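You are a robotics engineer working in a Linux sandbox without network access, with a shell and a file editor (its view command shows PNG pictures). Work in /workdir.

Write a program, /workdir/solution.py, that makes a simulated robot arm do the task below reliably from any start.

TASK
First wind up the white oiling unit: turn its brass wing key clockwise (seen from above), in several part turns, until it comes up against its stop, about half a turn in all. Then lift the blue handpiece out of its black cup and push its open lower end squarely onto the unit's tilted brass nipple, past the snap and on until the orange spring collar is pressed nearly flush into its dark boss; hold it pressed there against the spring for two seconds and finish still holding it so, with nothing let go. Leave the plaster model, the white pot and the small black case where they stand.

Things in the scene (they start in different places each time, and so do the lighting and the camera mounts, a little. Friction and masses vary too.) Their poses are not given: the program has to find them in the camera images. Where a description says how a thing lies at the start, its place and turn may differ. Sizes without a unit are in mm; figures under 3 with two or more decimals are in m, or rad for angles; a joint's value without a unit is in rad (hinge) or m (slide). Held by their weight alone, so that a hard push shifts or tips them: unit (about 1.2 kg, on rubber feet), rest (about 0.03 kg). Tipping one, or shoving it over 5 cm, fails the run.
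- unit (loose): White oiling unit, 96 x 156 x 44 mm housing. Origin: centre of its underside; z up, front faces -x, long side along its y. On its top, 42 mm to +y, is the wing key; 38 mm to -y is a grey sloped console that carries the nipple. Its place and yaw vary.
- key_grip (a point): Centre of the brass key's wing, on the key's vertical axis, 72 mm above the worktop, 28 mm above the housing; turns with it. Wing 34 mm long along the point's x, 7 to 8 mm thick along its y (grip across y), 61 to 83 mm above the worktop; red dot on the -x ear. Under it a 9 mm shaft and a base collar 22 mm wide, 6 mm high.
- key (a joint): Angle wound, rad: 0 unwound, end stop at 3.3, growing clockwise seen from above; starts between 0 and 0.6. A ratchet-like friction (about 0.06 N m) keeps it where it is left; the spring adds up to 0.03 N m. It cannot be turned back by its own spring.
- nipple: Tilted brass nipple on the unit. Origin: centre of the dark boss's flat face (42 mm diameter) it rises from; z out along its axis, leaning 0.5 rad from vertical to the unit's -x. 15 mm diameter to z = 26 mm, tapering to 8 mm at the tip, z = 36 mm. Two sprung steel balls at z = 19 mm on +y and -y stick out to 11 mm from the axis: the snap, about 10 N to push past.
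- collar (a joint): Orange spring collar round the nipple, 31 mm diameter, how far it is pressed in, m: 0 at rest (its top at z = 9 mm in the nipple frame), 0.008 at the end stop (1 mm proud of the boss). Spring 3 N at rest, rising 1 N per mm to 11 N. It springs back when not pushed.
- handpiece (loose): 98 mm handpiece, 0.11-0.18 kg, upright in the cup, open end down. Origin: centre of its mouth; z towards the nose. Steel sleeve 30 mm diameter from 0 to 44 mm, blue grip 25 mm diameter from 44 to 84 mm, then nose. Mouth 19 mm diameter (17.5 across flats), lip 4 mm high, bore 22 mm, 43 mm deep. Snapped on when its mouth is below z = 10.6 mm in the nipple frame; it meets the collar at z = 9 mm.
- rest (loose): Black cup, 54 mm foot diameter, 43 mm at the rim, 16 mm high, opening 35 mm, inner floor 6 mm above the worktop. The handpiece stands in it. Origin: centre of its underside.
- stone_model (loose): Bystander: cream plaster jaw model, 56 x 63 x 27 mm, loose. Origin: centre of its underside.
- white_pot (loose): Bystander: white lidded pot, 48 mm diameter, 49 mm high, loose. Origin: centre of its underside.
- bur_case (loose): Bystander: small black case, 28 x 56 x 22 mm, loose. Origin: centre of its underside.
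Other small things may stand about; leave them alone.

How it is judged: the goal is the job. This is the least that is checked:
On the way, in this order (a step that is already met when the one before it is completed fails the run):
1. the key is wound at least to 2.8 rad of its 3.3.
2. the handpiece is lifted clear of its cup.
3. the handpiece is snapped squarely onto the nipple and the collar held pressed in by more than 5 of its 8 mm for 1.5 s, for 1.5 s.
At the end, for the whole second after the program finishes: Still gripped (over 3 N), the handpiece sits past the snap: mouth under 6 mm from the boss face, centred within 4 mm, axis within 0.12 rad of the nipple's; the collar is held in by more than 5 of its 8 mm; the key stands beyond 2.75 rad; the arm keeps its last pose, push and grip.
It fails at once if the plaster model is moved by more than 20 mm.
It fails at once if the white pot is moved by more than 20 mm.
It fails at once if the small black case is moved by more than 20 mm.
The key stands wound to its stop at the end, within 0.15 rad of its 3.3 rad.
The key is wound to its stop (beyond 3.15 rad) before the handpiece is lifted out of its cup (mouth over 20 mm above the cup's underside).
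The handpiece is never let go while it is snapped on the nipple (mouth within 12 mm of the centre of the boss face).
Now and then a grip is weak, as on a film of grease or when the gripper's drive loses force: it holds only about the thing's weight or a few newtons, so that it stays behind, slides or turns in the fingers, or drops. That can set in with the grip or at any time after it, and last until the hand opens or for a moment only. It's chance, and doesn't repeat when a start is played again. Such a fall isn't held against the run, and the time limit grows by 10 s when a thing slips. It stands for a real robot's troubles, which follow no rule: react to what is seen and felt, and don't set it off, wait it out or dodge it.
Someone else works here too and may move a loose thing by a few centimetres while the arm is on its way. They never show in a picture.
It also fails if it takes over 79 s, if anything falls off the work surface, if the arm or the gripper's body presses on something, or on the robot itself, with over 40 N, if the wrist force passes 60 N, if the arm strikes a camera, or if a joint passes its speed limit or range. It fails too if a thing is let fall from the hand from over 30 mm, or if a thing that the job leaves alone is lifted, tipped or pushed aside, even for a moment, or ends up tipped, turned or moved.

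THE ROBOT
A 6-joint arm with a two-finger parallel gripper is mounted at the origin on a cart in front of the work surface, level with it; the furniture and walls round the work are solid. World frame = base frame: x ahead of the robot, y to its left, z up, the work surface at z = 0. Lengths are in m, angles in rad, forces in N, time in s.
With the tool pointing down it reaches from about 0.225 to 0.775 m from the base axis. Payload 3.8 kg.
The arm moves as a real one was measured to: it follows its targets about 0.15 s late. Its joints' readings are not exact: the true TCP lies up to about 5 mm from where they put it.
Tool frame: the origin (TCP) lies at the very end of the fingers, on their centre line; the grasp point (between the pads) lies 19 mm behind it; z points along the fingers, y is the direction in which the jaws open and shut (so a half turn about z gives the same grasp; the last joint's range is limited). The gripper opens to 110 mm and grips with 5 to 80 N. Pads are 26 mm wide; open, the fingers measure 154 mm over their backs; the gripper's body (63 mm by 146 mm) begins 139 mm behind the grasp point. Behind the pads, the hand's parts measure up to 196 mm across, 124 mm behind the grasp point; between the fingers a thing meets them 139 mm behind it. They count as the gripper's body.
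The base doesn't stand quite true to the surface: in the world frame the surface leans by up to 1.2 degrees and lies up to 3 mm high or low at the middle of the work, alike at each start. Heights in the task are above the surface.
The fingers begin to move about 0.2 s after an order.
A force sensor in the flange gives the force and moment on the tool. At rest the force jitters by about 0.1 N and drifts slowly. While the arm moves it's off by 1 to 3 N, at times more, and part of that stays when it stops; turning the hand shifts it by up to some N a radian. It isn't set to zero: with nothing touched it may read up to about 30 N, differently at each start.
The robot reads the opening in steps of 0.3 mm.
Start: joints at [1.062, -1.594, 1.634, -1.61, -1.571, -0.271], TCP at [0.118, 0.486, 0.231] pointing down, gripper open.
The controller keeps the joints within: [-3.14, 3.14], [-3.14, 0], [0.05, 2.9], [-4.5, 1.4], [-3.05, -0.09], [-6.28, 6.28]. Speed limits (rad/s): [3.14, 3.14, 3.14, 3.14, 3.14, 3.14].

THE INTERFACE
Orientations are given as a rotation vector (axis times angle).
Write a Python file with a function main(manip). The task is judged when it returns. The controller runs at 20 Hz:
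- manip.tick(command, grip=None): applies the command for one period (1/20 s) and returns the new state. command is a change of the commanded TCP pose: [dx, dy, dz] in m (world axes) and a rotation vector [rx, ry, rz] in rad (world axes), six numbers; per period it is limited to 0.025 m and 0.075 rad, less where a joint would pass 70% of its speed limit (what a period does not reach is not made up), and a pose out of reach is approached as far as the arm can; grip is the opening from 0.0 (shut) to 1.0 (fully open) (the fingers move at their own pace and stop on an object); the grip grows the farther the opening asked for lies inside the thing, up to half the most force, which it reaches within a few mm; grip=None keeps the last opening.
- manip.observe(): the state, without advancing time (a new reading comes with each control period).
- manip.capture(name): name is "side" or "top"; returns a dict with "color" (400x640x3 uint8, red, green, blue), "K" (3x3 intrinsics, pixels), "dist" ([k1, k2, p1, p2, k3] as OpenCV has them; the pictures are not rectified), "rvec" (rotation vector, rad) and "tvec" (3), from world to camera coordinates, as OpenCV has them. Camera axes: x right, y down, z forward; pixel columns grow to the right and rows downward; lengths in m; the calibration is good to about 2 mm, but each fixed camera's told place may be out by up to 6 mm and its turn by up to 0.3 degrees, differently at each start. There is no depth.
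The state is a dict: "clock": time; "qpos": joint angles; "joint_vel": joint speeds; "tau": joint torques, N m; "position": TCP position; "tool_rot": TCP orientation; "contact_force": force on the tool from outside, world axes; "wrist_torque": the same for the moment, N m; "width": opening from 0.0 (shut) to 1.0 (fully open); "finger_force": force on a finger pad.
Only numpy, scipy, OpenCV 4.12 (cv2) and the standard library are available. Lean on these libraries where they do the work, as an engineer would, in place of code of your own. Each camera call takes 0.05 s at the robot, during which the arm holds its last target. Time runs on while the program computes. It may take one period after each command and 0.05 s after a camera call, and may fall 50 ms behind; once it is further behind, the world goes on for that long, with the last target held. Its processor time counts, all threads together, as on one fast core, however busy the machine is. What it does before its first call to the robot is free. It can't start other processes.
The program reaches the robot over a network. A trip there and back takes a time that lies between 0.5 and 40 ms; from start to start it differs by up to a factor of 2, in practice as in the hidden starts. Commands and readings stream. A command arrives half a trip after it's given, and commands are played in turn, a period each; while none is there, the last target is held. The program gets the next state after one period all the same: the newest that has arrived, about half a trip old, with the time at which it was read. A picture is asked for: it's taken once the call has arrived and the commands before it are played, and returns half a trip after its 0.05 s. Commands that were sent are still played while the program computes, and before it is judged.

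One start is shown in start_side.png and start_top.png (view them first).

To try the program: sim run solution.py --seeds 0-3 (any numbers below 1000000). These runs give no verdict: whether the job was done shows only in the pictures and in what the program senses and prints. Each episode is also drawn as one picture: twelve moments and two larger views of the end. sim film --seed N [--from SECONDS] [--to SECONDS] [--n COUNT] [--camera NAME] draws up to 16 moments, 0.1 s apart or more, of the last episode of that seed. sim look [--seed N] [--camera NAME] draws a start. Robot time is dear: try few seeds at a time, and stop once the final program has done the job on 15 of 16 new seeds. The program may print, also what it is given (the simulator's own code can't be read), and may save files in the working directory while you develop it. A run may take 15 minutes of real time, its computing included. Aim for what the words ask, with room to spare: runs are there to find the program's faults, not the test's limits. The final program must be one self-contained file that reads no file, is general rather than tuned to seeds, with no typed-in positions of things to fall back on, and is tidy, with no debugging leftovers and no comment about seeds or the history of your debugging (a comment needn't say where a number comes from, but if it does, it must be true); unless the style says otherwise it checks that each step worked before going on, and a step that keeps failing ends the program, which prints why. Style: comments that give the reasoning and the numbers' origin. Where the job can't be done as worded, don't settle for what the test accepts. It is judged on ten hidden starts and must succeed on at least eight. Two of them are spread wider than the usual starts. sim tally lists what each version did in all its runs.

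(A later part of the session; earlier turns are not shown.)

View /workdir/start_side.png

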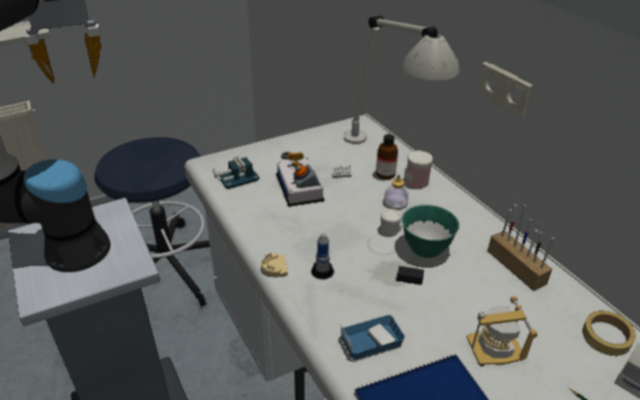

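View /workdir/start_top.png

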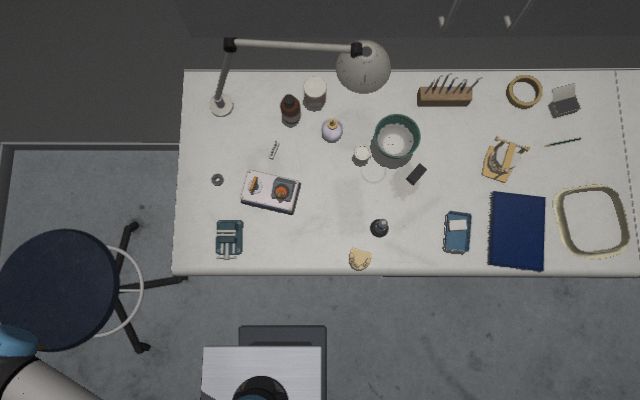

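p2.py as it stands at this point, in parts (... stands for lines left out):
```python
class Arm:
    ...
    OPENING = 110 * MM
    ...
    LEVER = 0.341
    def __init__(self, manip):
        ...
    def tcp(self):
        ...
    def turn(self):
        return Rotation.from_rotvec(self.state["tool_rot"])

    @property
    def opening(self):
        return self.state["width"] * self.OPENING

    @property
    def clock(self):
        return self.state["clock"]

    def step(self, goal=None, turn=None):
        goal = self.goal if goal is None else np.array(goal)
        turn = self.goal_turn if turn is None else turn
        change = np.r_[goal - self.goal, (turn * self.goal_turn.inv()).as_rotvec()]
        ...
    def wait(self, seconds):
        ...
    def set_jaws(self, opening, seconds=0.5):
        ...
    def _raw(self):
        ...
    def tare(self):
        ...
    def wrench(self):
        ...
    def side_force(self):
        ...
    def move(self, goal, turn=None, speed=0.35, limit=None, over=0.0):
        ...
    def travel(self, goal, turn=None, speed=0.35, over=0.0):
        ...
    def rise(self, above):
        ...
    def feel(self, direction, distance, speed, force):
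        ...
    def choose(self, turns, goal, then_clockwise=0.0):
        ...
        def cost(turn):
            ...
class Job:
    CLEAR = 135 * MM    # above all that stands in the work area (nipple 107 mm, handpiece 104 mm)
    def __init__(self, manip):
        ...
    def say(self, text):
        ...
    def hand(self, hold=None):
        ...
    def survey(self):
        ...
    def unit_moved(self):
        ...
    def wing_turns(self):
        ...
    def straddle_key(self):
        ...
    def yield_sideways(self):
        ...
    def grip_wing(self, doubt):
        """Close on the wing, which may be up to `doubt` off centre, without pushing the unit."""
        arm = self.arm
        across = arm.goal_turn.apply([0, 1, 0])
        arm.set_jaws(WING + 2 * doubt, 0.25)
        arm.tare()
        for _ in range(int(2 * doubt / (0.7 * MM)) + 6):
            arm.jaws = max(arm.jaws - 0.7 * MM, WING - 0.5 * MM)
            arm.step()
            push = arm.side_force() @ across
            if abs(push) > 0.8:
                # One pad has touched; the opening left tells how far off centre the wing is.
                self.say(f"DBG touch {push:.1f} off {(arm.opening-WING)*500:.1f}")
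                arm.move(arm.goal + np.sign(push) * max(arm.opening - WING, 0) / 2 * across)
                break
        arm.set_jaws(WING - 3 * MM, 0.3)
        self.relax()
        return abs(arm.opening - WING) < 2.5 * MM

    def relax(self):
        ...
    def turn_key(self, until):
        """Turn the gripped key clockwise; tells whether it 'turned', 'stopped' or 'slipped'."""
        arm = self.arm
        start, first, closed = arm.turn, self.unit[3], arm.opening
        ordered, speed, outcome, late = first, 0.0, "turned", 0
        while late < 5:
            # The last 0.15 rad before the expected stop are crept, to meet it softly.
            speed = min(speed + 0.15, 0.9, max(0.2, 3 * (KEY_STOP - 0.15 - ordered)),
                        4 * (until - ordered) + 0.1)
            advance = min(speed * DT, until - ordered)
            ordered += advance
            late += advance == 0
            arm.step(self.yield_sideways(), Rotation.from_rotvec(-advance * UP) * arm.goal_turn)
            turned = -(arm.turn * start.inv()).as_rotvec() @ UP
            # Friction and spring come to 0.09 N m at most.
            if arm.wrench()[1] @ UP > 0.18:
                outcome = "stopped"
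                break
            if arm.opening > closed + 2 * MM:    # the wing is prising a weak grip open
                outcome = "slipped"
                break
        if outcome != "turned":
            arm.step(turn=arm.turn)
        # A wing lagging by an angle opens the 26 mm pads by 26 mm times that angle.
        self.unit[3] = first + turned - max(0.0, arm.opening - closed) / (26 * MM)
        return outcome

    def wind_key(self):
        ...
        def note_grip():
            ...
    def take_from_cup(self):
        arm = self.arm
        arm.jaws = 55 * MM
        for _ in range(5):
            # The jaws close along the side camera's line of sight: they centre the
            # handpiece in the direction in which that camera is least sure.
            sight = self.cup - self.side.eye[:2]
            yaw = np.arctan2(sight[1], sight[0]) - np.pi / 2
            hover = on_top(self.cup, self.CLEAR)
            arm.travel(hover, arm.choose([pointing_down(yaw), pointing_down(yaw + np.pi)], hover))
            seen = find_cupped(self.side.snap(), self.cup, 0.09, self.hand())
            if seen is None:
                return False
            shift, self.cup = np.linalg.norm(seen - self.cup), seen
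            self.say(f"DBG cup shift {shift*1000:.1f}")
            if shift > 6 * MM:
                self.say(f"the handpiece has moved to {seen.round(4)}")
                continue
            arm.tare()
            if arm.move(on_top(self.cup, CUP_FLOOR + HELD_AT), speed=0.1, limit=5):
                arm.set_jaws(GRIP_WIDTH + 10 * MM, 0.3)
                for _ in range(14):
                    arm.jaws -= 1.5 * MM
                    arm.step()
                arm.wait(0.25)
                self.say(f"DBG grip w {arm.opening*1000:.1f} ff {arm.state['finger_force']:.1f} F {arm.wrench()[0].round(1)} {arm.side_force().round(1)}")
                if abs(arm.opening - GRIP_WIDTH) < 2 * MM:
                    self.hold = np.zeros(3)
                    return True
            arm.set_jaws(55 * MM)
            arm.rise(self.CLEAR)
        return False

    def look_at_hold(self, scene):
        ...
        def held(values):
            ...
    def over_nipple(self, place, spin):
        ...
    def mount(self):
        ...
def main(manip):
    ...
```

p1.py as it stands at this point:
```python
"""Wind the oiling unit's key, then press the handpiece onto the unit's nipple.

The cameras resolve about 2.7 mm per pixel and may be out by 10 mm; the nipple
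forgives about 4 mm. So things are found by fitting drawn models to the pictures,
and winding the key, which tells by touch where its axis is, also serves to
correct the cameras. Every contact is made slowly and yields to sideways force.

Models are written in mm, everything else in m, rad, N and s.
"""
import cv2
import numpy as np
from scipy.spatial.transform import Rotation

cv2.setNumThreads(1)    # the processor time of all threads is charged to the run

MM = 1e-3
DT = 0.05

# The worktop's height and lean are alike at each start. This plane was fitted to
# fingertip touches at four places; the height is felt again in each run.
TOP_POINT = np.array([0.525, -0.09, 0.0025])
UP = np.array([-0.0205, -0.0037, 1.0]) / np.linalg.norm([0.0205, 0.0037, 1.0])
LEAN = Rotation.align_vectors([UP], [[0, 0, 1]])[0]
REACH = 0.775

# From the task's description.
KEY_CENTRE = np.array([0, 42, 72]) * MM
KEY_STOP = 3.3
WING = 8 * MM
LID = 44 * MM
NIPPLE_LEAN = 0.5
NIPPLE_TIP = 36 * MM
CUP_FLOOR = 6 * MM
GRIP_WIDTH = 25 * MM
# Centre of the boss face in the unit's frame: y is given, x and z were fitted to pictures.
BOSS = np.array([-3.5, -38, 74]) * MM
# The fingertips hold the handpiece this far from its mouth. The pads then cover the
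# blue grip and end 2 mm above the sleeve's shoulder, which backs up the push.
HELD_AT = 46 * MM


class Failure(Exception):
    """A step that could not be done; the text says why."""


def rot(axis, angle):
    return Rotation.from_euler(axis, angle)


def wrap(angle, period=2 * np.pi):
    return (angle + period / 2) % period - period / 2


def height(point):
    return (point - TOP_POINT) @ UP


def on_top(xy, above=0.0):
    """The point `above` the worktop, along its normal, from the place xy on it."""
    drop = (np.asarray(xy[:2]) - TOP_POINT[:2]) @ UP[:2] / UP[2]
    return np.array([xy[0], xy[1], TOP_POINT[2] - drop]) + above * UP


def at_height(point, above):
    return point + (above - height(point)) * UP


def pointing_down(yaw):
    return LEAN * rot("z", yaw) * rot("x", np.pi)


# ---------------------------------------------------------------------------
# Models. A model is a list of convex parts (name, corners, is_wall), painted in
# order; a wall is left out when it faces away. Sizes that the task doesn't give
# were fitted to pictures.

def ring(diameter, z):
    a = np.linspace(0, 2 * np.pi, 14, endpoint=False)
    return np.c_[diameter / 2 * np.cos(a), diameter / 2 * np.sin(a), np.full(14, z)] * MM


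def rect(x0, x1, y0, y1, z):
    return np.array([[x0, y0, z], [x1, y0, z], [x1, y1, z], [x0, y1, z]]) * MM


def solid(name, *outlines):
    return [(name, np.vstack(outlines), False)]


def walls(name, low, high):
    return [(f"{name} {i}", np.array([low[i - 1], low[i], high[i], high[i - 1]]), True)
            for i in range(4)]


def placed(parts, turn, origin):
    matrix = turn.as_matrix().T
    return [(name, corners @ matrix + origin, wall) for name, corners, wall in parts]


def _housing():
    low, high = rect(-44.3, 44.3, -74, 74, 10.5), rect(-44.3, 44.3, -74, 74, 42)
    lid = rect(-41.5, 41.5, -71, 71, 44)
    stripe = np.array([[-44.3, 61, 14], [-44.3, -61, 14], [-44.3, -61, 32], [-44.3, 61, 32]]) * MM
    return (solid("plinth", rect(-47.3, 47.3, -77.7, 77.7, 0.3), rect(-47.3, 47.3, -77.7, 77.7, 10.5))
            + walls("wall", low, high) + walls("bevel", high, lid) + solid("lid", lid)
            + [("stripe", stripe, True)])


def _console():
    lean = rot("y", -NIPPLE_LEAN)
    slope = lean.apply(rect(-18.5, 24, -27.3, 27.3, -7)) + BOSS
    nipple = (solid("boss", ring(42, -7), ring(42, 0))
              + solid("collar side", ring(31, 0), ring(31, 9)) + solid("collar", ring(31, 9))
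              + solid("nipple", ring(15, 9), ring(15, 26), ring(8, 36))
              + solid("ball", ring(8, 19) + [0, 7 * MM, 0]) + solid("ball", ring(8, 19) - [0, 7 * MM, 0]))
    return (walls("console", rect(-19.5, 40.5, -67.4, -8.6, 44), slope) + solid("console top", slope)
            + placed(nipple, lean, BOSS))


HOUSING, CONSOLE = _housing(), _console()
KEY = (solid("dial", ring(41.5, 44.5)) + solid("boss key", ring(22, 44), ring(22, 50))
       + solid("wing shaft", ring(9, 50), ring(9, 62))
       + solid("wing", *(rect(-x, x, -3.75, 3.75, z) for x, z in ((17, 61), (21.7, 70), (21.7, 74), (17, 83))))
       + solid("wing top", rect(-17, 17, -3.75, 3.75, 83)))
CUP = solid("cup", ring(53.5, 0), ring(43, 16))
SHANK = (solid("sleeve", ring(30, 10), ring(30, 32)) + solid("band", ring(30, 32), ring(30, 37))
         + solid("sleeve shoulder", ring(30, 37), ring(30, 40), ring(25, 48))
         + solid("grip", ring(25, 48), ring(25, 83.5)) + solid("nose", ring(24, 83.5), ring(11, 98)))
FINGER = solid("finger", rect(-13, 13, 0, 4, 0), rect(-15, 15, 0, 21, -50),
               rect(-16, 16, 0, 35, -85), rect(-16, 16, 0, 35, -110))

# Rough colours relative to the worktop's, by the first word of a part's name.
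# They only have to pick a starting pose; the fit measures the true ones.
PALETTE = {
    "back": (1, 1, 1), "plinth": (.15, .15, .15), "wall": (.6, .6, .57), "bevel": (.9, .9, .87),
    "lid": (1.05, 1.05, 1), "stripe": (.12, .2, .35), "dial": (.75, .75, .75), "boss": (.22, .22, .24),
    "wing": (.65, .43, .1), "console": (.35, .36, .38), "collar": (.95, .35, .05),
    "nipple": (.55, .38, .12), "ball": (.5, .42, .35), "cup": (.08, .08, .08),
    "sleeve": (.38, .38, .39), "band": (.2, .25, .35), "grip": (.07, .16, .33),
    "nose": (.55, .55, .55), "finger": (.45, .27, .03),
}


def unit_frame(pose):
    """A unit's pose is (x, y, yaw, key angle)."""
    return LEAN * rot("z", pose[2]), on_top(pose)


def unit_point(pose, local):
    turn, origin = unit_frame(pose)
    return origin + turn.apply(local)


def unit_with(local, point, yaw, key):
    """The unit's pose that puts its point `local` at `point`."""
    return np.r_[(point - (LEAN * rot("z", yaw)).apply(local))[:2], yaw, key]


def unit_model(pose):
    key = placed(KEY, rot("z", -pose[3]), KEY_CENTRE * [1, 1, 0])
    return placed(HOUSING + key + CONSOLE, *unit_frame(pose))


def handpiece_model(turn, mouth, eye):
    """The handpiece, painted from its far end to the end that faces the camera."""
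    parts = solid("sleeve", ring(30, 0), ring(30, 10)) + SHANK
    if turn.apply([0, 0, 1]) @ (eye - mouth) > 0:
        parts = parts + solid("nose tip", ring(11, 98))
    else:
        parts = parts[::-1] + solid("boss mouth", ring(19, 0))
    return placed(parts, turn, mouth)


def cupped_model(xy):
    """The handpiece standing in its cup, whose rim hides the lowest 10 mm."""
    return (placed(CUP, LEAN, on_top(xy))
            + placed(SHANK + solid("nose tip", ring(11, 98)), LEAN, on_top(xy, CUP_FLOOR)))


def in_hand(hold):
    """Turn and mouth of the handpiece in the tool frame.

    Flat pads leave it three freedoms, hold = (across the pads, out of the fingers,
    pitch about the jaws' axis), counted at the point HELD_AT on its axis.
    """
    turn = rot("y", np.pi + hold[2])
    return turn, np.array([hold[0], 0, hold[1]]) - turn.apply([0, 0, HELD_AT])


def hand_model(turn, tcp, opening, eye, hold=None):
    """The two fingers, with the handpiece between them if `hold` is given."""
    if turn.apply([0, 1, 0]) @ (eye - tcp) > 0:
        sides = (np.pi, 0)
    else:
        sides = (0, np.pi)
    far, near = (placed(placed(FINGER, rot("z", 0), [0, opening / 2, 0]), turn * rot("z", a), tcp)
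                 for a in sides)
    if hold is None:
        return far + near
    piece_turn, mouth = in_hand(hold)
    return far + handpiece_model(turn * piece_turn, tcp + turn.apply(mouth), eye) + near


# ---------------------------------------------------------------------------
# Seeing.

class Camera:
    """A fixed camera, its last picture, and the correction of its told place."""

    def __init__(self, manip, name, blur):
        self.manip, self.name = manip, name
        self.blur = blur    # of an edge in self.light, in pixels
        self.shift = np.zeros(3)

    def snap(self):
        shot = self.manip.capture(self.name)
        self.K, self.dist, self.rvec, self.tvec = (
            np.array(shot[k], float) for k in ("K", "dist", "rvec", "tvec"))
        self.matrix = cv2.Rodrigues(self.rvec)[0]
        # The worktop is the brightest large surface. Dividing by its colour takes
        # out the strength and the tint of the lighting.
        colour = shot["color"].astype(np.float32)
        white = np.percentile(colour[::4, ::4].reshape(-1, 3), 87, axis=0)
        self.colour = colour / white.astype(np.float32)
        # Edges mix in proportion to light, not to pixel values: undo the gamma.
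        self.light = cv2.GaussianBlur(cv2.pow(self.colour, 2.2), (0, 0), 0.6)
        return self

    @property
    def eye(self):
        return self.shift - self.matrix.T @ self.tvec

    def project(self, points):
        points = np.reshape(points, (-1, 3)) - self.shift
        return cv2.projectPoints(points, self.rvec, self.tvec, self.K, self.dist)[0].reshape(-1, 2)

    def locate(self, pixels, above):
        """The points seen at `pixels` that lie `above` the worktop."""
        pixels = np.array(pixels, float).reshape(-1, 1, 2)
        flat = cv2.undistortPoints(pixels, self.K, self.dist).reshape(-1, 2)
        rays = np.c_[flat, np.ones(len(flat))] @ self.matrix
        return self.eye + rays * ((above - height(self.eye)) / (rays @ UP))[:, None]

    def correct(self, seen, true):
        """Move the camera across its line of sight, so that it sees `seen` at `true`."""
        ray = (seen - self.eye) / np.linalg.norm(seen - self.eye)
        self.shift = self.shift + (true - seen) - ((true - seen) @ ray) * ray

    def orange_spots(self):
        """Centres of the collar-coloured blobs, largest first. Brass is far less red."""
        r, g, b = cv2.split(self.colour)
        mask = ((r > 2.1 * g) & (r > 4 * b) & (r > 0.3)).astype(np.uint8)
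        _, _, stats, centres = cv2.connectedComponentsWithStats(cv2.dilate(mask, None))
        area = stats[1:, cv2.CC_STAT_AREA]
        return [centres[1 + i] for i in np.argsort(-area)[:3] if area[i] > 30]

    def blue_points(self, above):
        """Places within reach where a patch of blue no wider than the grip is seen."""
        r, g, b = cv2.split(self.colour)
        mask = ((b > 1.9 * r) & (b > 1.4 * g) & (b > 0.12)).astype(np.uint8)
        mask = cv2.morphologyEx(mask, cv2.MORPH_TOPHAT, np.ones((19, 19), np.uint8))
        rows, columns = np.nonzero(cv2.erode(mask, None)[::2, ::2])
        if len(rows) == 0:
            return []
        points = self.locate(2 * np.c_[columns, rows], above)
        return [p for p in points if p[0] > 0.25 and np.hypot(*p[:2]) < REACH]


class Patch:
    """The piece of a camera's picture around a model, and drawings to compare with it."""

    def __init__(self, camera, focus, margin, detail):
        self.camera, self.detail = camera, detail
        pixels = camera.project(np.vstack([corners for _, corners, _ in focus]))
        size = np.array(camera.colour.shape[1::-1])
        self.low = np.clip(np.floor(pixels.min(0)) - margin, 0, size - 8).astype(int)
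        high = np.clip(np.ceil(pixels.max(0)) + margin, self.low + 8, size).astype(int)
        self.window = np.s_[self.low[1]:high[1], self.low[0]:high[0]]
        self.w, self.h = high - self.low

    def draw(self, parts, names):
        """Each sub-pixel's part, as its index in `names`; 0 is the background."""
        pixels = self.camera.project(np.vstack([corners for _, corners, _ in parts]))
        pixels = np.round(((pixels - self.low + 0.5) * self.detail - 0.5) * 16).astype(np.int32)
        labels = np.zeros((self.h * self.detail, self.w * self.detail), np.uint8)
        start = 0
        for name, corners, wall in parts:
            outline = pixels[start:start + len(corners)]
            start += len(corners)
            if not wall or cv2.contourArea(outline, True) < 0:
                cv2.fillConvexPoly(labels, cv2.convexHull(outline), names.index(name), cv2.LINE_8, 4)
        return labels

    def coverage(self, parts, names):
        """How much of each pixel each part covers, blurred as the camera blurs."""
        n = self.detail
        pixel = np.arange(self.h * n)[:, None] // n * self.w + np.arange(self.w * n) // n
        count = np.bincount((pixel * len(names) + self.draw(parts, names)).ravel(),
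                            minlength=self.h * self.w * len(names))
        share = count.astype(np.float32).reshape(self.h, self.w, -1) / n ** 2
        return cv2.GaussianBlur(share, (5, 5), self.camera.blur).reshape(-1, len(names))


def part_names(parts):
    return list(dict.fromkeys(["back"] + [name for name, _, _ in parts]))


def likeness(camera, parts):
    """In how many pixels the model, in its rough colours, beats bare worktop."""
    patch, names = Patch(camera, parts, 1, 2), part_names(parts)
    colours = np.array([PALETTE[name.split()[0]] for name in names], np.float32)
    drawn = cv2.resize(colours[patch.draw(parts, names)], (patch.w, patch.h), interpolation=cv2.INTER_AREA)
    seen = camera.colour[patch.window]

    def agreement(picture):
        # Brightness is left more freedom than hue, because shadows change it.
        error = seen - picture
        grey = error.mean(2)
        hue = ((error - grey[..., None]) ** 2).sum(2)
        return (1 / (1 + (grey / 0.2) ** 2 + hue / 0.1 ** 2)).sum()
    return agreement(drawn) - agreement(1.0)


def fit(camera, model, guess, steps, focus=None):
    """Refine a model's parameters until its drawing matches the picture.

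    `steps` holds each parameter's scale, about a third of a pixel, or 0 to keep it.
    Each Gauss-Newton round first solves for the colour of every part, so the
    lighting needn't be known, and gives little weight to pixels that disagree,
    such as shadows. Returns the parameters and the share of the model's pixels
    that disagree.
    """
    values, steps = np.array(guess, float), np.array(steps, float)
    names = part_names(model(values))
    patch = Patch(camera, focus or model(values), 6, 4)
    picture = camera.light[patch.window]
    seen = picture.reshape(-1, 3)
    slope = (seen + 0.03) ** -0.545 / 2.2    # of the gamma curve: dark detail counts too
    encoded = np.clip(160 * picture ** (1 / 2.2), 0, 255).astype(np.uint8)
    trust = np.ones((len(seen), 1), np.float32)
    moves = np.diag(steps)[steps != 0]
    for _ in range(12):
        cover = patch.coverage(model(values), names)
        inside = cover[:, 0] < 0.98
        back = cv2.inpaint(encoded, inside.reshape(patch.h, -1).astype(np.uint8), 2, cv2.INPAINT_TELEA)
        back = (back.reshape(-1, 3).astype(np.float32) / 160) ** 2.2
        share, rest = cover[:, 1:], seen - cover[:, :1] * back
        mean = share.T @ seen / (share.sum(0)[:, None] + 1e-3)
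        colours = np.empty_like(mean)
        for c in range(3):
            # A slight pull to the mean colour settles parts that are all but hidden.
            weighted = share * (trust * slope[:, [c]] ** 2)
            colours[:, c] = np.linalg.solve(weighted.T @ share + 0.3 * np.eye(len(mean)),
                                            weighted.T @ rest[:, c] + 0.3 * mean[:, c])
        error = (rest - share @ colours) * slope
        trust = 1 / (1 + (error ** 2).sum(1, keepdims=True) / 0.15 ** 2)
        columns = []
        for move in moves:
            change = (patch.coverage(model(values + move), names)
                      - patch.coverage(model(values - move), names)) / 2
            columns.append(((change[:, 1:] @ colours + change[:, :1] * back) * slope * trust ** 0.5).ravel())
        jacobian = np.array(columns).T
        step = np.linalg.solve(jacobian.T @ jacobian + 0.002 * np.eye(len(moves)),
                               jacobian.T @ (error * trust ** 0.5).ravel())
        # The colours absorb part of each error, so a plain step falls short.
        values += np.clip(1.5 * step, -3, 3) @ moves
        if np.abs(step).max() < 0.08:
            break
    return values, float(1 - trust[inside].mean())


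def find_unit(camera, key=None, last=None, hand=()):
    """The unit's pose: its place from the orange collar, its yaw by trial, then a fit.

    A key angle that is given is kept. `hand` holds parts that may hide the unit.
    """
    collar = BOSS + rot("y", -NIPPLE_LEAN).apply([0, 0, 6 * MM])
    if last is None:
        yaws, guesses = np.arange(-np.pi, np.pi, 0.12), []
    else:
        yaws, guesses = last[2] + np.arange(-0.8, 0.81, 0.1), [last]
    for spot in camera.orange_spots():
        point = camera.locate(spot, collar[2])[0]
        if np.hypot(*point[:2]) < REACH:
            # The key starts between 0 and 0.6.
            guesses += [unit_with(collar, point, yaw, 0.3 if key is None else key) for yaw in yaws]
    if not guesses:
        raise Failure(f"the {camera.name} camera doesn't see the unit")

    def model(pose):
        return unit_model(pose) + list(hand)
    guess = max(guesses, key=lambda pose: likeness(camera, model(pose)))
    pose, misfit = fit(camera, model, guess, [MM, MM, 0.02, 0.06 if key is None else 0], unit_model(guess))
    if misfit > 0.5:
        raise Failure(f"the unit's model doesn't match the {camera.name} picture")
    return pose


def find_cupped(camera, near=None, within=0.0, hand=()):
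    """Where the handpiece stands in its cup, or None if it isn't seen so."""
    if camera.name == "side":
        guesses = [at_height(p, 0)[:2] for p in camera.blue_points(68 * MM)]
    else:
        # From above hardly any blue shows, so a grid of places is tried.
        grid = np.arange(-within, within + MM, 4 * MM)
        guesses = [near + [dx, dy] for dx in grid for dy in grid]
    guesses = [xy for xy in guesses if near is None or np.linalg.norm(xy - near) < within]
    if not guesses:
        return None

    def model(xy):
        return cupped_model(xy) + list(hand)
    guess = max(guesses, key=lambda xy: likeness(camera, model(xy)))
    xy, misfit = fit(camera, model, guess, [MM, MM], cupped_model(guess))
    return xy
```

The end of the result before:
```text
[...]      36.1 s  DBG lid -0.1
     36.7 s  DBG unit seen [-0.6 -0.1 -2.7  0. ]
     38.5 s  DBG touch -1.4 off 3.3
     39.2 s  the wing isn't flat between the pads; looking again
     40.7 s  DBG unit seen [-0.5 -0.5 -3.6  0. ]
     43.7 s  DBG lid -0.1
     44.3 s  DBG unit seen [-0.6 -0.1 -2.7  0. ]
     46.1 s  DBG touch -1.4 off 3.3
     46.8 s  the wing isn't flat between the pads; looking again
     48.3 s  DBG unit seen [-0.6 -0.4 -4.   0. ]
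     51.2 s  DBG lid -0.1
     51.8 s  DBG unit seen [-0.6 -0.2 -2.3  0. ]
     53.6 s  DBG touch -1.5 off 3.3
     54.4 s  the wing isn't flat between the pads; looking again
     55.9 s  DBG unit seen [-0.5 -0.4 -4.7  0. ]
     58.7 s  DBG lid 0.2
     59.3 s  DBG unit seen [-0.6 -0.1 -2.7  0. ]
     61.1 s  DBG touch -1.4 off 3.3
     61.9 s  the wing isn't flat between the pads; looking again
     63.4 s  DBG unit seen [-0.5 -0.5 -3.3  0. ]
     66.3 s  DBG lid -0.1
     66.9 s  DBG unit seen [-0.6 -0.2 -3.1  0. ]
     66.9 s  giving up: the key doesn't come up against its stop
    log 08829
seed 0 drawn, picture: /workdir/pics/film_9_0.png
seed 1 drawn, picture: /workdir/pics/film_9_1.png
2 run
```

```bash
cd /workdir; cat > lg.py <<'E'
import pickle,sys,numpy as np
from scipy.spatial.transform import Rotation as R
np.set_printoptions(precision=2,suppress=True,linewidth=200)
L,C=pickle.load(open(f'd/r{sys.argv[1]}.pkl','rb'));a,b=map(float,sys.argv[2:4]);st=int(sys.argv[4]) if len(sys.argv)>4 else 1
S=[l for l in L if a<=l['clock']<=b]
def w(l): return R.from_rotvec(l['tool_rot']).inv().apply([l['contact_force'],l['wrist_torque']])
z=np.mean([w(l) for l in S[:3]],0)
for l in S[::st]:
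    f=w(l)-z;M=R.from_rotvec(l['tool_rot']).as_matrix()
    print('%.2f'%l['clock'],l['position']*1e3,'yaw %.3f'%np.arctan2(M[1,0],M[0,0]),'F',f[0],'tip',np.array([f[1,1],-f[1,0]])/.341,'Tz %.3f'%f[1,2],'g %.1f w %.1f ff %.1f'%(l['g']*110,l['width']*110,l['finger_force']))
E
python3 lg.py 33697 7.2 9.8;python3 lg.py 08829 7.5 9.6
```

```text
7.22 [466.11 -40.28  65.49] yaw -0.827 F [-0.05  0.11 -0.07] tip [0.01 0.  ] Tz -0.004 g 25.1 w 28.1 ff 0.0
7.28 [466.11 -40.27  65.5 ] yaw -0.827 F [ 0.01 -0.02  0.19] tip [-0.02 -0.02] Tz 0.007 g 24.4 w 27.8 ff 0.0
7.33 [466.11 -40.29  65.48] yaw -0.827 F [ 0.04 -0.09 -0.12] tip [0.01 0.02] Tz -0.003 g 23.7 w 26.9 ff 0.0
7.38 [466.1  -40.28  65.46] yaw -0.827 F [ 0.24 -0.24  0.07] tip [0.02 0.04] Tz 0.007 g 23.0 w 26.2 ff 0.0
7.42 [466.09 -40.26  65.46] yaw -0.827 F [-0.06  0.11  0.22] tip [0.01 0.01] Tz 0.004 g 22.3 w 25.6 ff 0.0
7.47 [466.11 -40.27  65.47] yaw -0.827 F [ 0.05 -0.01  0.14] tip [ 0.03 -0.  ] Tz 0.005 g 21.6 w 24.9 ff 0.0
7.53 [466.1  -40.29  65.46] yaw -0.827 F [0.05 0.1  0.1 ] tip [0.02 0.02] Tz 0.004 g 20.9 w 24.3 ff 0.0
7.58 [466.13 -40.28  65.5 ] yaw -0.827 F [-0.05  0.03 -0.03] tip [ 0.03 -0.01] Tz -0.003 g 20.2 w 23.6 ff 0.0
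7.62 [466.13 -40.27  65.49] yaw -0.827 F [-0.09  0.08  0.26] tip [0.03 0.02] Tz 0.012 g 19.5 w 23.0 ff 0.0
7.67 [466.13 -40.28  65.5 ] yaw -0.827 F [ 0.    0.06 -0.07] tip [0.01 0.01] Tz 0.001 g 18.8 w 22.0 ff 0.0
7.72 [466.11 -40.29  65.48] yaw -0.827 F [ 0.    0.28 -0.13] tip [0.01 0.04] Tz 0.005 g 18.1 w 21.4 ff 0.0
7.78 [466.1  -40.27  65.49] yaw -0.827 F [-0.02  0.03  0.  ] tip [0.02 0.04] Tz -0.006 g 17.4 w 20.7 ff 0.0
7.83 [466.1  -40.28  65.47] yaw -0.827 F [-0.02  0.1   0.09] tip [-0.03 -0.01] Tz 0.010 g 16.7 w 20.1 ff 0.0
7.88 [466.11 -40.31  65.49] yaw -0.827 F [-0.1  -0.07  0.3 ] tip [-0.01 -0.  ] Tz -0.007 g 16.0 w 19.4 ff 0.0
7.92 [466.09 -40.26  65.48] yaw -0.827 F [-0.    0.03 -0.08] tip [0.04 0.03] Tz 0.011 g 15.3 w 18.8 ff 0.0
7.97 [466.11 -40.29  65.48] yaw -0.827 F [-0.03  0.18  0.08] tip [0.01 0.04] Tz 0.004 g 14.6 w 17.8 ff 0.0
8.03 [466.1  -40.29  65.48] yaw -0.827 F [ 0.2   0.14 -0.03] tip [0.03 0.03] Tz 0.009 g 13.9 w 17.1 ff 0.0
8.07 [466.12 -40.28  65.5 ] yaw -0.827 F [ 0.03 -0.23  0.02] tip [ 0.01 -0.03] Tz 0.008 g 13.2 w 16.5 ff 0.0
8.12 [466.09 -40.27  65.46] yaw -0.827 F [-0.04  0.05  0.01] tip [0.03 0.02] Tz -0.004 g 12.5 w 15.9 ff 0.0
8.18 [466.11 -40.3   65.48] yaw -0.827 F [ 0.04 -0.13  0.  ] tip [-0.03 -0.  ] Tz -0.000 g 11.8 w 15.2 ff 0.0
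8.22 [466.11 -40.3   65.5 ] yaw -0.827 F [ 0.21  0.08 -0.11] tip [-0.   -0.01] Tz 0.012 g 11.1 w 14.6 ff 0.0
8.28 [466.11 -40.3   65.48] yaw -0.827 F [ 0.06 -0.16  0.18] tip [ 0.01 -0.02] Tz 0.006 g 10.4 w 13.6 ff 0.0
8.32 [466.09 -40.29  65.47] yaw -0.827 F [0.25 0.22 0.05] tip [0.01 0.02] Tz -0.001 g 9.7 w 12.9 ff 0.0
8.38 [466.09 -40.26  65.45] yaw -0.827 F [ 0.07 -0.15  0.42] tip [ 0.02 -0.07] Tz 0.003 g 9.0 w 12.3 ff 0.0
8.43 [466.13 -40.29  65.51] yaw -0.827 F [ 0.12 -0.12  0.12] tip [ 0.01 -0.1 ] Tz 0.016 g 8.3 w 11.6 ff 0.1
8.47 [466.14 -40.29  65.51] yaw -0.827 F [ 0.09 -0.92 -0.23] tip [-0.02 -1.01] Tz 0.013 g 7.6 w 11.0 ff 0.6
8.53 [466.27 -40.11  65.53] yaw -0.827 F [-0.06 -2.81  0.62] tip [ 0.07 -2.86] Tz 0.023 g 7.6 w 10.4 ff 1.5
8.57 [466.42 -39.94  65.57] yaw -0.827 F [ 0.25 -4.24  1.18] tip [ 0.18 -4.3 ] Tz 0.025 g 7.6 w 9.7 ff 2.3
8.62 [466.62 -39.7   65.56] yaw -0.826 F [ 0.44 -4.59  1.49] tip [ 0.07 -4.83] Tz 0.016 g 7.6 w 8.7 ff 2.6
8.68 [466.88 -39.43  65.56] yaw -0.826 F [ 0.22 -4.39  1.48] tip [ 0.1  -4.65] Tz 0.027 g 5.0 w 8.1 ff 2.5
8.72 [467.11 -39.27  65.56] yaw -0.826 F [ 0.24 -3.47  0.94] tip [ 0.05 -3.41] Tz 0.028 g 5.0 w 7.8 ff 1.8
8.78 [467.21 -39.19  65.56] yaw -0.827 F [ 0.45 -2.76  0.81] tip [ 0.01 -2.54] Tz 0.026 g 5.0 w 7.8 ff 1.4
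8.82 [467.29 -39.14  65.55] yaw -0.826 F [-0.03 -1.91  0.53] tip [-0.06 -2.11] Tz 0.022 g 5.0 w 7.8 ff 1.2
8.88 [467.48 -38.98  65.58] yaw -0.826 F [ 0.11 -4.53  1.39] tip [ 0.03 -4.57] Tz 0.036 g 5.0 w 6.5 ff 6.9
8.93 [467.48 -38.93  65.57] yaw -0.826 F [ 0.07 -3.64  0.7 ] tip [ 0.02 -3.77] Tz 0.025 g 5.0 w 5.8 ff 15.1
8.97 [467.5  -38.95  65.59] yaw -0.827 F [ 0.3  -3.42  0.91] tip [-0.01 -3.67] Tz 0.029 g 5.0 w 5.5 ff 17.2
9.03 [467.49 -38.92  65.58] yaw -0.826 F [ 0.08 -3.27  0.71] tip [-0.03 -3.46] Tz 0.026 g 5.0 w 5.5 ff 17.8
9.07 [467.54 -38.91  65.59] yaw -0.827 F [ 0.04 -2.67  0.54] tip [-0.06 -2.9 ] Tz 0.032 g 5.0 w 5.5 ff 17.9
9.12 [467.54 -38.88  65.55] yaw -0.827 F [-0.24 -2.04  0.07] tip [-0.15 -2.16] Tz 0.025 g 5.0 w 5.5 ff 18.0
9.18 [467.6  -38.85  65.56] yaw -0.827 F [-0.2  -1.11 -0.16] tip [-0.19 -1.4 ] Tz 0.015 g 5.0 w 5.5 ff 18.0
9.22 [467.63 -38.83  65.56] yaw -0.827 F [-0.17 -0.18 -0.24] tip [-0.33 -0.67] Tz 0.015 g 5.0 w 5.5 ff 18.1
9.28 [467.65 -38.8   65.54] yaw -0.827 F [-0.46  0.06 -0.91] tip [-0.36 -0.08] Tz 0.015 g 44.0 w 5.5 ff 18.1
9.32 [467.68 -38.77  65.54] yaw -0.827 F [-0.47  0.55 -0.85] tip [-0.44  0.29] Tz 0.021 g 44.0 w 5.5 ff 18.1
9.38 [467.68 -38.79  65.52] yaw -0.827 F [-0.33  0.6  -0.99] tip [-0.45  0.51] Tz 0.003 g 44.0 w 5.5 ff 18.1
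9.43 [467.69 -38.79  65.53] yaw -0.827 F [-0.42  0.92 -1.02] tip [-0.45  0.65] Tz 0.013 g 44.0 w 5.5 ff 18.1
9.47 [467.71 -38.75  65.52] yaw -0.827 F [ 0.27  0.07 -0.13] tip [0.09 0.02] Tz 0.025 g 44.0 w 10.4 ff 0.0
9.53 [467.75 -38.75  65.54] yaw -0.827 F [0.31 0.17 0.07] tip [ 0.03 -0.01] Tz 0.008 g 44.0 w 25.2 ff 0.0
9.57 [467.75 -38.75  65.53] yaw -0.827 F [0.22 0.24 0.08] tip [0.01 0.04] Tz 0.006 g 44.0 w 37.5 ff 0.0
9.62 [467.73 -38.76  65.5 ] yaw -0.827 F [ 0.17  0.1  -0.24] tip [0.03 0.04] Tz 0.006 g 44.0 w 41.7 ff 0.0
9.68 [467.78 -38.74  65.54] yaw -0.827 F [0.2  0.53 0.  ] tip [0.02 0.03] Tz -0.000 g 44.0 w 43.4 ff 0.0
9.72 [467.76 -38.75  65.53] yaw -0.827 F [0.08 0.35 0.1 ] tip [0.03 0.02] Tz -0.006 g 44.0 w 43.7 ff 0.0
9.78 [467.78 -38.77  65.54] yaw -0.827 F [ 0.19  0.43 -0.14] tip [0.03 0.05] Tz 0.011 g 44.0 w 44.0 ff 0.0
7.52 [ 503.08 -119.23   66.35] yaw -3.060 F [-0.03 -0.11 -0.12] tip [-0.01 -0.01] Tz -0.009 g 25.1 w 28.1 ff 0.0
7.57 [ 503.09 -119.2    66.32] yaw -3.060 F [ 0.05 -0.02  0.01] tip [0.01 0.01] Tz -0.002 g 24.4 w 27.8 ff 0.0
7.62 [ 503.09 -119.19   66.34] yaw -3.060 F [-0.02  0.13  0.11] tip [-0. -0.] Tz 0.012 g 23.7 w 26.9 ff 0.0
7.67 [ 503.08 -119.19   66.33] yaw -3.060 F [-0.16 -0.14 -0.05] tip [-0.02  0.02] Tz -0.003 g 23.0 w 26.2 ff 0.0
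7.72 [ 503.08 -119.21   66.34] yaw -3.060 F [-0.18 -0.07 -0.23] tip [-0.02  0.03] Tz -0.002 g 22.3 w 25.6 ff 0.0
7.77 [ 503.08 -119.19   66.33] yaw -3.060 F [-0.13 -0.02 -0.02] tip [0.01 0.  ] Tz -0.004 g 21.6 w 24.9 ff 0.0
7.82 [ 503.07 -119.21   66.35] yaw -3.060 F [-0.14 -0.16 -0.24] tip [0.   0.01] Tz 0.008 g 20.9 w 24.3 ff 0.0
7.87 [ 503.07 -119.2    66.32] yaw -3.060 F [-0.16 -0.08 -0.25] tip [-0.01  0.03] Tz -0.008 g 20.2 w 23.6 ff 0.0
7.92 [ 503.09 -119.19   66.32] yaw -3.060 F [-0.02 -0.11  0.01] tip [0.01 0.  ] Tz 0.016 g 19.5 w 23.0 ff 0.0
7.97 [ 503.08 -119.21   66.34] yaw -3.060 F [-0.36 -0.18 -0.05] tip [0.01 0.  ] Tz 0.002 g 18.8 w 22.0 ff 0.0
8.02 [ 503.1  -119.22   66.37] yaw -3.060 F [-0.14 -0.13 -0.25] tip [-0.04  0.  ] Tz 0.005 g 18.1 w 21.4 ff 0.0
8.07 [ 503.09 -119.17   66.35] yaw -3.060 F [-0.27  0.03  0.05] tip [ 0.01 -0.01] Tz 0.003 g 17.4 w 20.7 ff 0.0
8.12 [ 503.11 -119.19   66.37] yaw -3.060 F [ 0.02 -0.17 -0.24] tip [-0.01  0.01] Tz 0.005 g 16.7 w 20.1 ff 0.0
8.17 [ 503.08 -119.22   66.34] yaw -3.060 F [-0.16 -0.04 -0.01] tip [0.03 0.  ] Tz -0.002 g 16.0 w 19.4 ff 0.0
8.22 [ 503.09 -119.22   66.35] yaw -3.060 F [-0.17  0.05  0.1 ] tip [-0.  0.] Tz 0.004 g 15.3 w 18.8 ff 0.0
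8.27 [ 503.07 -119.22   66.33] yaw -3.060 F [-0.15 -0.13  0.22] tip [-0.03 -0.01] Tz 0.002 g 14.6 w 17.8 ff 0.0
8.32 [ 503.06 -119.19   66.31] yaw -3.060 F [ 0.02 -0.14  0.01] tip [-0.01  0.03] Tz -0.006 g 13.9 w 17.1 ff 0.0
8.37 [ 503.07 -119.19   66.33] yaw -3.060 F [ 0.01 -0.11 -0.28] tip [-0.02 -0.01] Tz 0.002 g 13.2 w 16.5 ff 0.0
8.42 [ 503.07 -119.24   66.35] yaw -3.060 F [-0.16 -0.16 -0.22] tip [-0.01 -0.04] Tz 0.002 g 12.5 w 15.9 ff 0.0
8.47 [ 503.06 -119.25   66.32] yaw -3.060 F [-0.19 -1.11 -0.11] tip [-0.01 -0.88] Tz -0.014 g 11.8 w 15.2 ff 0.5
8.52 [ 503.1  -119.43   66.4 ] yaw -3.060 F [ 0.14 -2.31 -0.02] tip [-0.06 -2.14] Tz -0.025 g 11.8 w 14.6 ff 1.1
8.57 [ 503.14 -119.64   66.42] yaw -3.060 F [ 0.05 -3.11  0.63] tip [-0.1  -2.94] Tz -0.037 g 11.8 w 13.9 ff 1.6
8.62 [ 503.16 -120.14   66.42] yaw -3.060 F [ 0.03 -1.93  0.57] tip [-0.13 -2.07] Tz -0.014 g 11.8 w 12.9 ff 1.1
8.67 [ 503.22 -120.78   66.36] yaw -3.060 F [ 0.32 -0.29 -0.02] tip [-0.   -0.34] Tz -0.016 g 5.0 w 12.3 ff 0.2
8.72 [ 503.26 -121.51   66.31] yaw -3.060 F [ 0.22 -0.15  0.07] tip [ 0.01 -0.08] Tz 0.007 g 5.0 w 12.0 ff 0.0
8.77 [ 503.32 -122.11   66.33] yaw -3.060 F [-0.27 -0.2  -0.16] tip [-0.01 -0.06] Tz 0.003 g 5.0 w 12.0 ff 0.0
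8.82 [ 503.35 -122.42   66.34] yaw -3.060 F [ 0.2  -0.23 -0.35] tip [-0.02 -0.02] Tz -0.002 g 5.0 w 12.0 ff 0.0
8.87 [ 503.36 -122.6    66.32] yaw -3.060 F [ 0.27  0.06 -0.42] tip [-0.03 -0.14] Tz 0.003 g 5.0 w 8.7 ff 0.1
8.92 [ 503.39 -123.01   66.4 ] yaw -3.060 F [ 0.35 -2.55  0.97] tip [-0.13 -2.47] Tz -0.052 g 5.0 w 6.5 ff 6.5
8.97 [ 503.42 -123.04   66.41] yaw -3.060 F [ 0.02 -2.29  0.24] tip [-0.14 -2.18] Tz -0.047 g 5.0 w 5.5 ff 14.0
9.02 [ 503.41 -123.06   66.41] yaw -3.060 F [ 0.12 -1.91  0.27] tip [-0.05 -1.87] Tz -0.057 g 5.0 w 5.5 ff 16.4
9.07 [ 503.41 -123.07   66.37] yaw -3.060 F [ 0.37 -1.38  0.02] tip [-0.  -1.5] Tz -0.055 g 5.0 w 5.5 ff 17.1
9.12 [ 503.39 -123.08   66.35] yaw -3.060 F [ 0.28 -1.28 -0.29] tip [ 0.12 -1.11] Tz -0.063 g 5.0 w 5.5 ff 17.3
9.17 [ 503.44 -123.14   66.41] yaw -3.060 F [ 0.6  -1.01 -0.46] tip [ 0.17 -0.71] Tz -0.064 g 5.0 w 5.5 ff 17.4
9.22 [ 503.43 -123.15   66.38] yaw -3.060 F [ 0.34 -0.46 -0.79] tip [ 0.25 -0.41] Tz -0.054 g 44.0 w 5.5 ff 17.4
9.27 [ 503.43 -123.16   66.36] yaw -3.060 F [ 0.26 -0.1  -0.83] tip [ 0.31 -0.16] Tz -0.047 g 44.0 w 5.5 ff 17.4
9.32 [ 503.41 -123.18   66.35] yaw -3.060 F [ 0.62  0.06 -0.8 ] tip [ 0.31 -0.04] Tz -0.050 g 44.0 w 5.5 ff 17.4
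9.37 [ 503.41 -123.16   66.35] yaw -3.060 F [ 0.32 -0.07 -1.01] tip [0.3  0.02] Tz -0.051 g 44.0 w 5.5 ff 17.4
9.42 [ 503.42 -123.15   66.37] yaw -3.060 F [ 0.15  0.06 -0.27] tip [-0.01 -0.01] Tz 0.015 g 44.0 w 10.0 ff 0.0
9.47 [ 503.44 -123.18   66.35] yaw -3.060 F [-0.01  0.   -0.26] tip [0.02 0.  ] Tz -0.004 g 44.0 w 25.2 ff 0.0
9.52 [ 503.42 -123.15   66.36] yaw -3.060 F [ 0.14  0.01 -0.32] tip [-0. -0.] Tz -0.005 g 44.0 w 37.5 ff 0.0
9.57 [ 503.4  -123.12   66.31] yaw -3.060 F [ 0.07 -0.25 -0.29] tip [ 0.01 -0.  ] Tz 0.002 g 44.0 w 41.7 ff 0.0
```

```bash
cd /workdir; python3 - <<'E'
s=open('p2.py').read()
s=s.replace('''    @property
    def clock(self):''','''    @property
    def squeeze(self):
        return self.state["finger_force"]

    @property
    def thickness(self):
        """Of the thing held: the soft pads were measured to give 1 mm of opening to 7 N."""
        return self.opening + self.squeeze / 7 * MM

    @property
    def clock(self):''')
s=s.replace("return abs(arm.opening - WING) < 2.5 * MM","return abs(arm.thickness - WING) < 3 * MM and arm.squeeze > 1")
s=s.replace("self.unit[3], arm.opening\n","self.unit[3], arm.thickness\n").replace("if arm.opening > closed","if arm.thickness > closed").replace("max(0.0, arm.opening - closed)","max(0.0, arm.thickness - closed)")
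s=s.replace("abs(arm.opening - GRIP_WIDTH) < 2 * MM","abs(arm.thickness - GRIP_WIDTH) < 3.5 * MM")
s=s.replace("range(8):\n            across","range(5):\n            across").replace("range(14):\n                    arm.jaws","range(12):\n                    arm.jaws")
open('p2.py','w').write(s)
E
cat p1.py p2.py rec.py > dev.py; sim run dev.py --seeds 0-1
```

```text
seed 0: ran (36.36 s, 0.24 s of it while the program computed)
  peaks (forces smoothed over 0.04 s; joint_speed as a share of its limit): {'wrist_N': 26.85, 'joint_speed': 0.54}
  printed:
      0.0 s  unit at [ 0.4534 -0.0797 -0.3396  0.4869], handpiece at [ 0.4459 -0.3144]
      2.9 s  DBG unit seen [ 0.3 -0.1  7.8  0. ]
      5.8 s  DBG lid -0.0
      6.4 s  DBG unit seen [ 0.  -0.9  6.4  0. ]
      8.5 s  DBG touch -1.0 off 1.5
      9.2 s  DBG innov -2.10 ff 18.0 w 5.5
     10.7 s  part turn 1: turned at 1.18 rad
     10.9 s  DBG innov -0.35 ff 18.2 w 5.5
     12.9 s  DBG innov -0.01 ff 18.1 w 5.5
     14.9 s  part turn 2: turned at 2.38 rad
     15.1 s  DBG innov 0.08 ff 18.8 w 5.5
     17.2 s  DBG innov 0.04 ff 18.1 w 5.5
     19.8 s  part turn 3: stopped at 3.31 rad
     20.0 s  DBG innov 0.05 ff 21.9 w 5.5
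     21.2 s  DBG felt-seen [1.9 0.5 0. ] unit drift [ 0.6  0.4 13.9  0. ]
     22.8 s  DBG cup shift 0.6
     25.4 s  DBG grip w 22.0 ff 40.0 F [-0.6 -0.6  0.4] [-0.2 -0.4 -0. ]
     26.3 s  DBG hold [ -2.  -34.7   1.3  31.9  24.6] 0.13
     28.5 s  DBG unit seen [-0.7 -1.2 -6.   0. ]
     28.5 s  DBG hold [ -2.5  -4.3  -2.1   5.8 136.8] 0.15
     29.5 s  DBG [-0.2  0.  41.9] -0.0 [-0. -0.  0.] 22.0
     29.6 s  DBG [-0.2  0.1 41.9] -0.0 [0. 0. 0.] 22.0
     29.7 s  DBG [-0.2  0.  41.3] 0.1 [-0.  0.  0.] 22.0
     29.8 s  DBG [-0.2  0.1 40.5] 0.1 [-0.   0.1  0. ] 22.0
     29.9 s  DBG [-0.2  0.  39.5] 0.3 [-0.  0.  0.] 22.0
     30.0 s  DBG [-0.2  0.1 38.5] 0.2 [ 0. -0. -0.] 22.0
     30.1 s  DBG [-0.2  0.1 37.5] 0.4 [-0.  0.  0.] 22.0
     30.2 s  DBG [-0.2  0.  36.5] 0.1 [-0.  0.  0.] 22.0
     30.3 s  DBG [-0.2  0.  35.5] 0.3 [ 0. -0. -0.] 22.0
     30.4 s  DBG [-0.2  0.  34.5] -0.1 [ 0.  0. -0.] 22.0
     30.5 s  DBG [-0.2  0.  33.5] 0.4 [ 0. -0. -0.] 22.0
     30.6 s  DBG [-0.2  0.  32.5] 0.2 [ 0.1  0.  -0. ] 22.0
     30.7 s  DBG [-0.2  0.  31.5] 0.5 [ 0. -0. -0.] 22.0
     30.8 s  DBG [-0.2  0.1 30.5] 0.4 [ 0. -0. -0.] 22.0
     30.9 s  DBG [-0.2  0.  29.5] 0.5 [-0. -0.  0.] 22.0
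     31.0 s  DBG [-0.2  0.1 28.5] 0.2 [ 0. -0. -0.] 22.0
     31.1 s  DBG [-0.2  0.  27.5] 0.3 [ 0.  0. -0.] 22.0
     31.2 s  DBG [-0.2  0.  26.5] -0.2 [ 0. -0. -0.] 22.0
     31.3 s  DBG [-0.2  0.  25.5] 0.3 [ 0. -0. -0.] 22.0
     31.4 s  DBG [-0.2  0.  24.5] 0.3 [ 0.1 -0.1 -0. ] 22.0
     31.5 s  DBG [ 0.  -0.  23.6] 3.6 [ 0.1 -0.3  0. ] 22.0
     31.6 s  DBG [ 0.2 -0.  22.8] 5.7 [-0.1  0.  -0. ] 22.0
     31.7 s  DBG [ 0.1 -0.  21.7] 4.2 [ 0.1 -0.   0. ] 22.0
     31.8 s  DBG [ 0.1 -0.  20.7] 2.5 [ 0.4 -0.1  0. ] 22.0
     31.9 s  DBG [ 0.  -0.  19.7] 1.8 [ 0.6 -0.1  0. ] 22.0
     32.0 s  DBG [ 0.   0.  18.7] 1.9 [ 0.6 -0.1  0. ] 22.0
     32.1 s  DBG [ 0.  -0.  17.6] 0.9 [ 0.7 -0.2  0. ] 22.0
     32.2 s  DBG [-0.   0.  16.6] -0.5 [ 0.8 -0.2 -0. ] 22.0
     32.3 s  DBG [-0.1  0.  15.5] -1.8 [ 0.9 -0.2 -0. ] 22.0
     32.4 s  DBG [-0.1 -0.  14.5] -0.7 [ 0.3 -0.2 -0. ] 22.0
     32.5 s  DBG [-0.   0.  13.5] -0.2 [ 0. -0. -0.] 22.0
     32.6 s  DBG [-0.  -0.  12.5] 0.1 [ 0.  -0.1 -0. ] 22.0
     32.7 s  DBG [-0.1  0.  11.5] 0.4 [0. 0. 0.] 22.0
     32.8 s  DBG [ 0.1 -0.  10.6] 4.1 [-0.6  0.1  0. ] 22.0
     32.9 s  DBG [ 0.1 -0.   9.7] 5.1 [-0.8  0.1 -0. ] 22.0
     33.0 s  DBG [ 0.1 -0.   8.7] 5.9 [-0.8  0.1 -0. ] 22.0
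     33.1 s  DBG [ 0.2 -0.1  7.7] 6.3 [-0.9  0.2 -0. ] 22.0
     33.2 s  DBG [ 0.2 -0.1  6.8] 7.6 [-1.1  0.2 -0. ] 22.0
     33.3 s  DBG [ 0.2 -0.1  6.1] 8.0 [-1.1  0.2 -0. ] 22.0
     33.4 s  DBG [ 0.2 -0.1  5.5] 8.8 [-1.1  0.2 -0. ] 22.0
     33.5 s  DBG [ 0.2 -0.1  5. ] 9.3 [-1.   0.2 -0. ] 22.0
     33.6 s  DBG [ 0.1 -0.1  4.6] 9.4 [-1.   0.2 -0. ] 22.0
     33.7 s  DBG [ 0.1 -0.   4.1] 10.1 [-0.9  0.2 -0. ] 22.0
     33.8 s  DBG [ 0.1 -0.   3.6] 10.4 [-0.8  0.2 -0. ] 22.0
     33.9 s  DBG [ 0.1 -0.1  3.1] 11.2 [-0.8  0.1 -0. ] 22.0
     35.0 s  DBG [-0.   0.1  2.7] 24.0 [ 0.3 -0.4  0. ]
    log 31598
seed 1: ran (37.23 s, 0.39 s of it while the program computed)
  peaks (forces smoothed over 0.04 s; joint_speed as a share of its limit): {'wrist_N': 22.85, 'joint_speed': 0.37}
  printed:
      0.0 s  unit at [ 0.5173 -0.1589  0.3129  0.2318], handpiece at [ 0.4799 -0.4487]
      3.4 s  DBG unit seen [-0.6 -0.6 -2.3  0. ]
      6.2 s  DBG lid 0.4
      6.8 s  DBG unit seen [-0.6 -0.2 -1.9  0. ]
      8.6 s  DBG touch -0.9 off 3.6
      9.3 s  DBG innov -3.95 ff 17.4 w 5.5
     10.7 s  part turn 1: turned at 0.93 rad
     10.9 s  DBG innov 3.34 ff 17.7 w 5.5
     13.0 s  DBG innov 0.13 ff 17.8 w 5.5
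     15.0 s  part turn 2: turned at 2.13 rad
     15.2 s  DBG innov 0.17 ff 17.9 w 5.5
     17.2 s  DBG innov 0.04 ff 17.5 w 5.5
     20.2 s  part turn 3: stopped at 3.31 rad
     20.4 s  DBG innov -0.03 ff 22.0 w 5.5
     21.6 s  DBG felt-seen [ 6.1 -2.9  0.1] unit drift [-0.7 -0.6 -2.1  0. ]
     23.4 s  DBG cup shift 0.1
     26.1 s  DBG grip w 22.0 ff 40.0 F [ 0.3 -0.2  0.3] [-0.2 -0.4 -0. ]
     26.9 s  DBG hold [  1.4 -35.8  -0.7  29.7 -17.5] 0.16
     29.1 s  DBG unit seen [0.3 0.1 3.5 0. ]
     29.1 s  DBG hold [ 3.2  2.4 -1.6 -2.2 -8.3] 0.20
     30.2 s  DBG [-0.2  0.1 41.9] -0.2 [ 0.  0. -0.] 22.0
     30.3 s  DBG [-0.2  0.1 41.8] 0.3 [ 0. -0. -0.] 22.0
     30.4 s  DBG [-0.1  0.1 41.3] -0.1 [-0. -0.  0.] 22.0
     30.5 s  DBG [-0.2  0.1 40.5] -0.4 [-0. -0. -0.] 22.0
     30.6 s  DBG [-0.2  0.1 39.5] 0.0 [ 0. -0. -0.] 22.0
     30.7 s  DBG [-0.2  0.1 38.5] 0.1 [-0. -0.  0.] 22.0
     30.8 s  DBG [-0.2  0.1 37.5] 0.3 [-0. -0. -0.] 22.0
     30.9 s  DBG [-0.2  0.1 36.5] -0.3 [-0.  0.  0.] 22.0
     31.0 s  DBG [-0.2  0.1 35.5] -0.1 [-0. -0. -0.] 22.0
     31.1 s  DBG [-0.2  0.1 34.5] -0.4 [-0. -0.  0.] 22.0
     31.2 s  DBG [-0.2  0.1 33.5] -0.2 [-0.  0.  0.] 22.0
     31.3 s  DBG [-0.2  0.1 32.5] 0.0 [-0. -0. -0.] 22.0
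     31.4 s  DBG [-0.2  0.1 31.5] 0.1 [-0. -0.  0.] 22.0
     31.5 s  DBG [-0.2  0.1 30.5] 0.2 [-0. -0. -0.] 22.0
     31.6 s  DBG [-0.1  0.1 29.5] 0.4 [ 0. -0. -0.] 22.0
     31.7 s  DBG [-0.2  0.1 28.5] -0.2 [0. 0. 0.] 22.0
     31.8 s  DBG [-0.2  0.1 27.5] -0.1 [0. 0. 0.] 22.0
     31.9 s  DBG [-0.2  0.1 26.5] -0.2 [-0.  0.  0.] 22.0
     32.0 s  DBG [-0.1  0.1 25.5] 0.0 [-0. -0.  0.] 22.0
     32.1 s  DBG [-0.2  0.1 24.5] -0.1 [-0. -0.  0.] 22.0
     32.2 s  DBG [-0.2 -0.  23.6] 1.1 [-0.1 -1.   0. ] 22.0
     32.3 s  DBG [-0.1 -0.2 22.7] 3.9 [ 0. -1.  0.] 22.0
     32.4 s  DBG [ 0.  -0.3 21.8] 5.1 [ 0.1 -0.1  0. ] 22.0
     32.5 s  DBG [-0.  -0.3 20.8] 3.9 [ 0.1 -0.3  0. ] 22.0
     32.6 s  DBG [-0.  -0.2 19.7] 2.2 [ 0.3 -0.5  0. ] 22.0
     32.7 s  DBG [-0.1 -0.2 18.6] 1.9 [ 0.3 -0.6  0. ] 22.0
     32.8 s  DBG [-0.  -0.2 17.7] 0.9 [ 0.4 -0.6  0. ] 22.0
     32.9 s  DBG [-0.1 -0.2 16.6] 0.1 [ 0.4 -0.7 -0. ] 22.0
     33.0 s  DBG [-0.1 -0.1 15.5] -0.8 [ 0.5 -0.8 -0. ] 22.0
     33.1 s  DBG [-0.1 -0.1 14.5] -2.2 [ 0.4 -1.7 -0. ] 22.0
     33.2 s  DBG [-0.1 -0.2 13.5] -0.3 [ 0.  -0.6 -0. ] 22.0
     33.3 s  DBG [-0.1 -0.2 12.5] 0.2 [ 0. -0. -0.] 22.0
     33.4 s  DBG [-0.1 -0.3 11.5] 0.0 [-0. -0.  0.] 22.0
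     33.5 s  DBG [-0.  -0.3 10.5] 0.1 [ 0. -0. -0.] 22.0
     33.6 s  DBG [ 0.  -0.4  9.6] 3.9 [-0.2  0.4  0. ] 22.0
     33.7 s  DBG [ 0.1 -0.5  8.7] 4.2 [-0.3  0.6 -0. ] 22.0
     33.8 s  DBG [ 0.1 -0.5  7.7] 5.1 [-0.4  0.7 -0. ] 22.0
     33.9 s  DBG [ 0.1 -0.5  6.8] 6.4 [-0.5  0.9 -0. ] 22.0
     34.0 s  DBG [ 0.1 -0.5  6.1] 6.7 [-0.5  1.  -0. ] 22.0
     34.1 s  DBG [ 0.1 -0.5  5.6] 7.3 [-0.5  1.  -0. ] 22.0
     34.2 s  DBG [ 0.1 -0.5  5.1] 8.2 [-0.5  0.9 -0. ] 22.0
     34.3 s  DBG [ 0.1 -0.4  4.6] 8.6 [-0.4  0.8 -0. ] 22.0
     34.4 s  DBG [ 0.1 -0.4  4.1] 9.3 [-0.4  0.7 -0. ] 22.0
     34.5 s  DBG [ 0.1 -0.4  3.7] 9.5 [-0.4  0.7 -0. ] 22.0
     34.6 s  DBG [ 0.1 -0.4  3.2] 10.3 [-0.4  0.7 -0. ] 22.0
     34.7 s  DBG [ 0.1 -0.4  2.7] 10.7 [-0.4  0.7 -0. ] 22.0
     34.8 s  DBG [ 0.  -0.4  2.2] 10.6 [-0.4  0.7 -0. ] 22.0
     35.9 s  DBG [-0.  -0.3  1.9] 22.0 [-0.2 -0.1  0. ]
    log 06896
seed 0 drawn, picture: /workdir/pics/film_11_0.png
seed 1 drawn, picture: /workdir/pics/film_11_1.png
2 run
```

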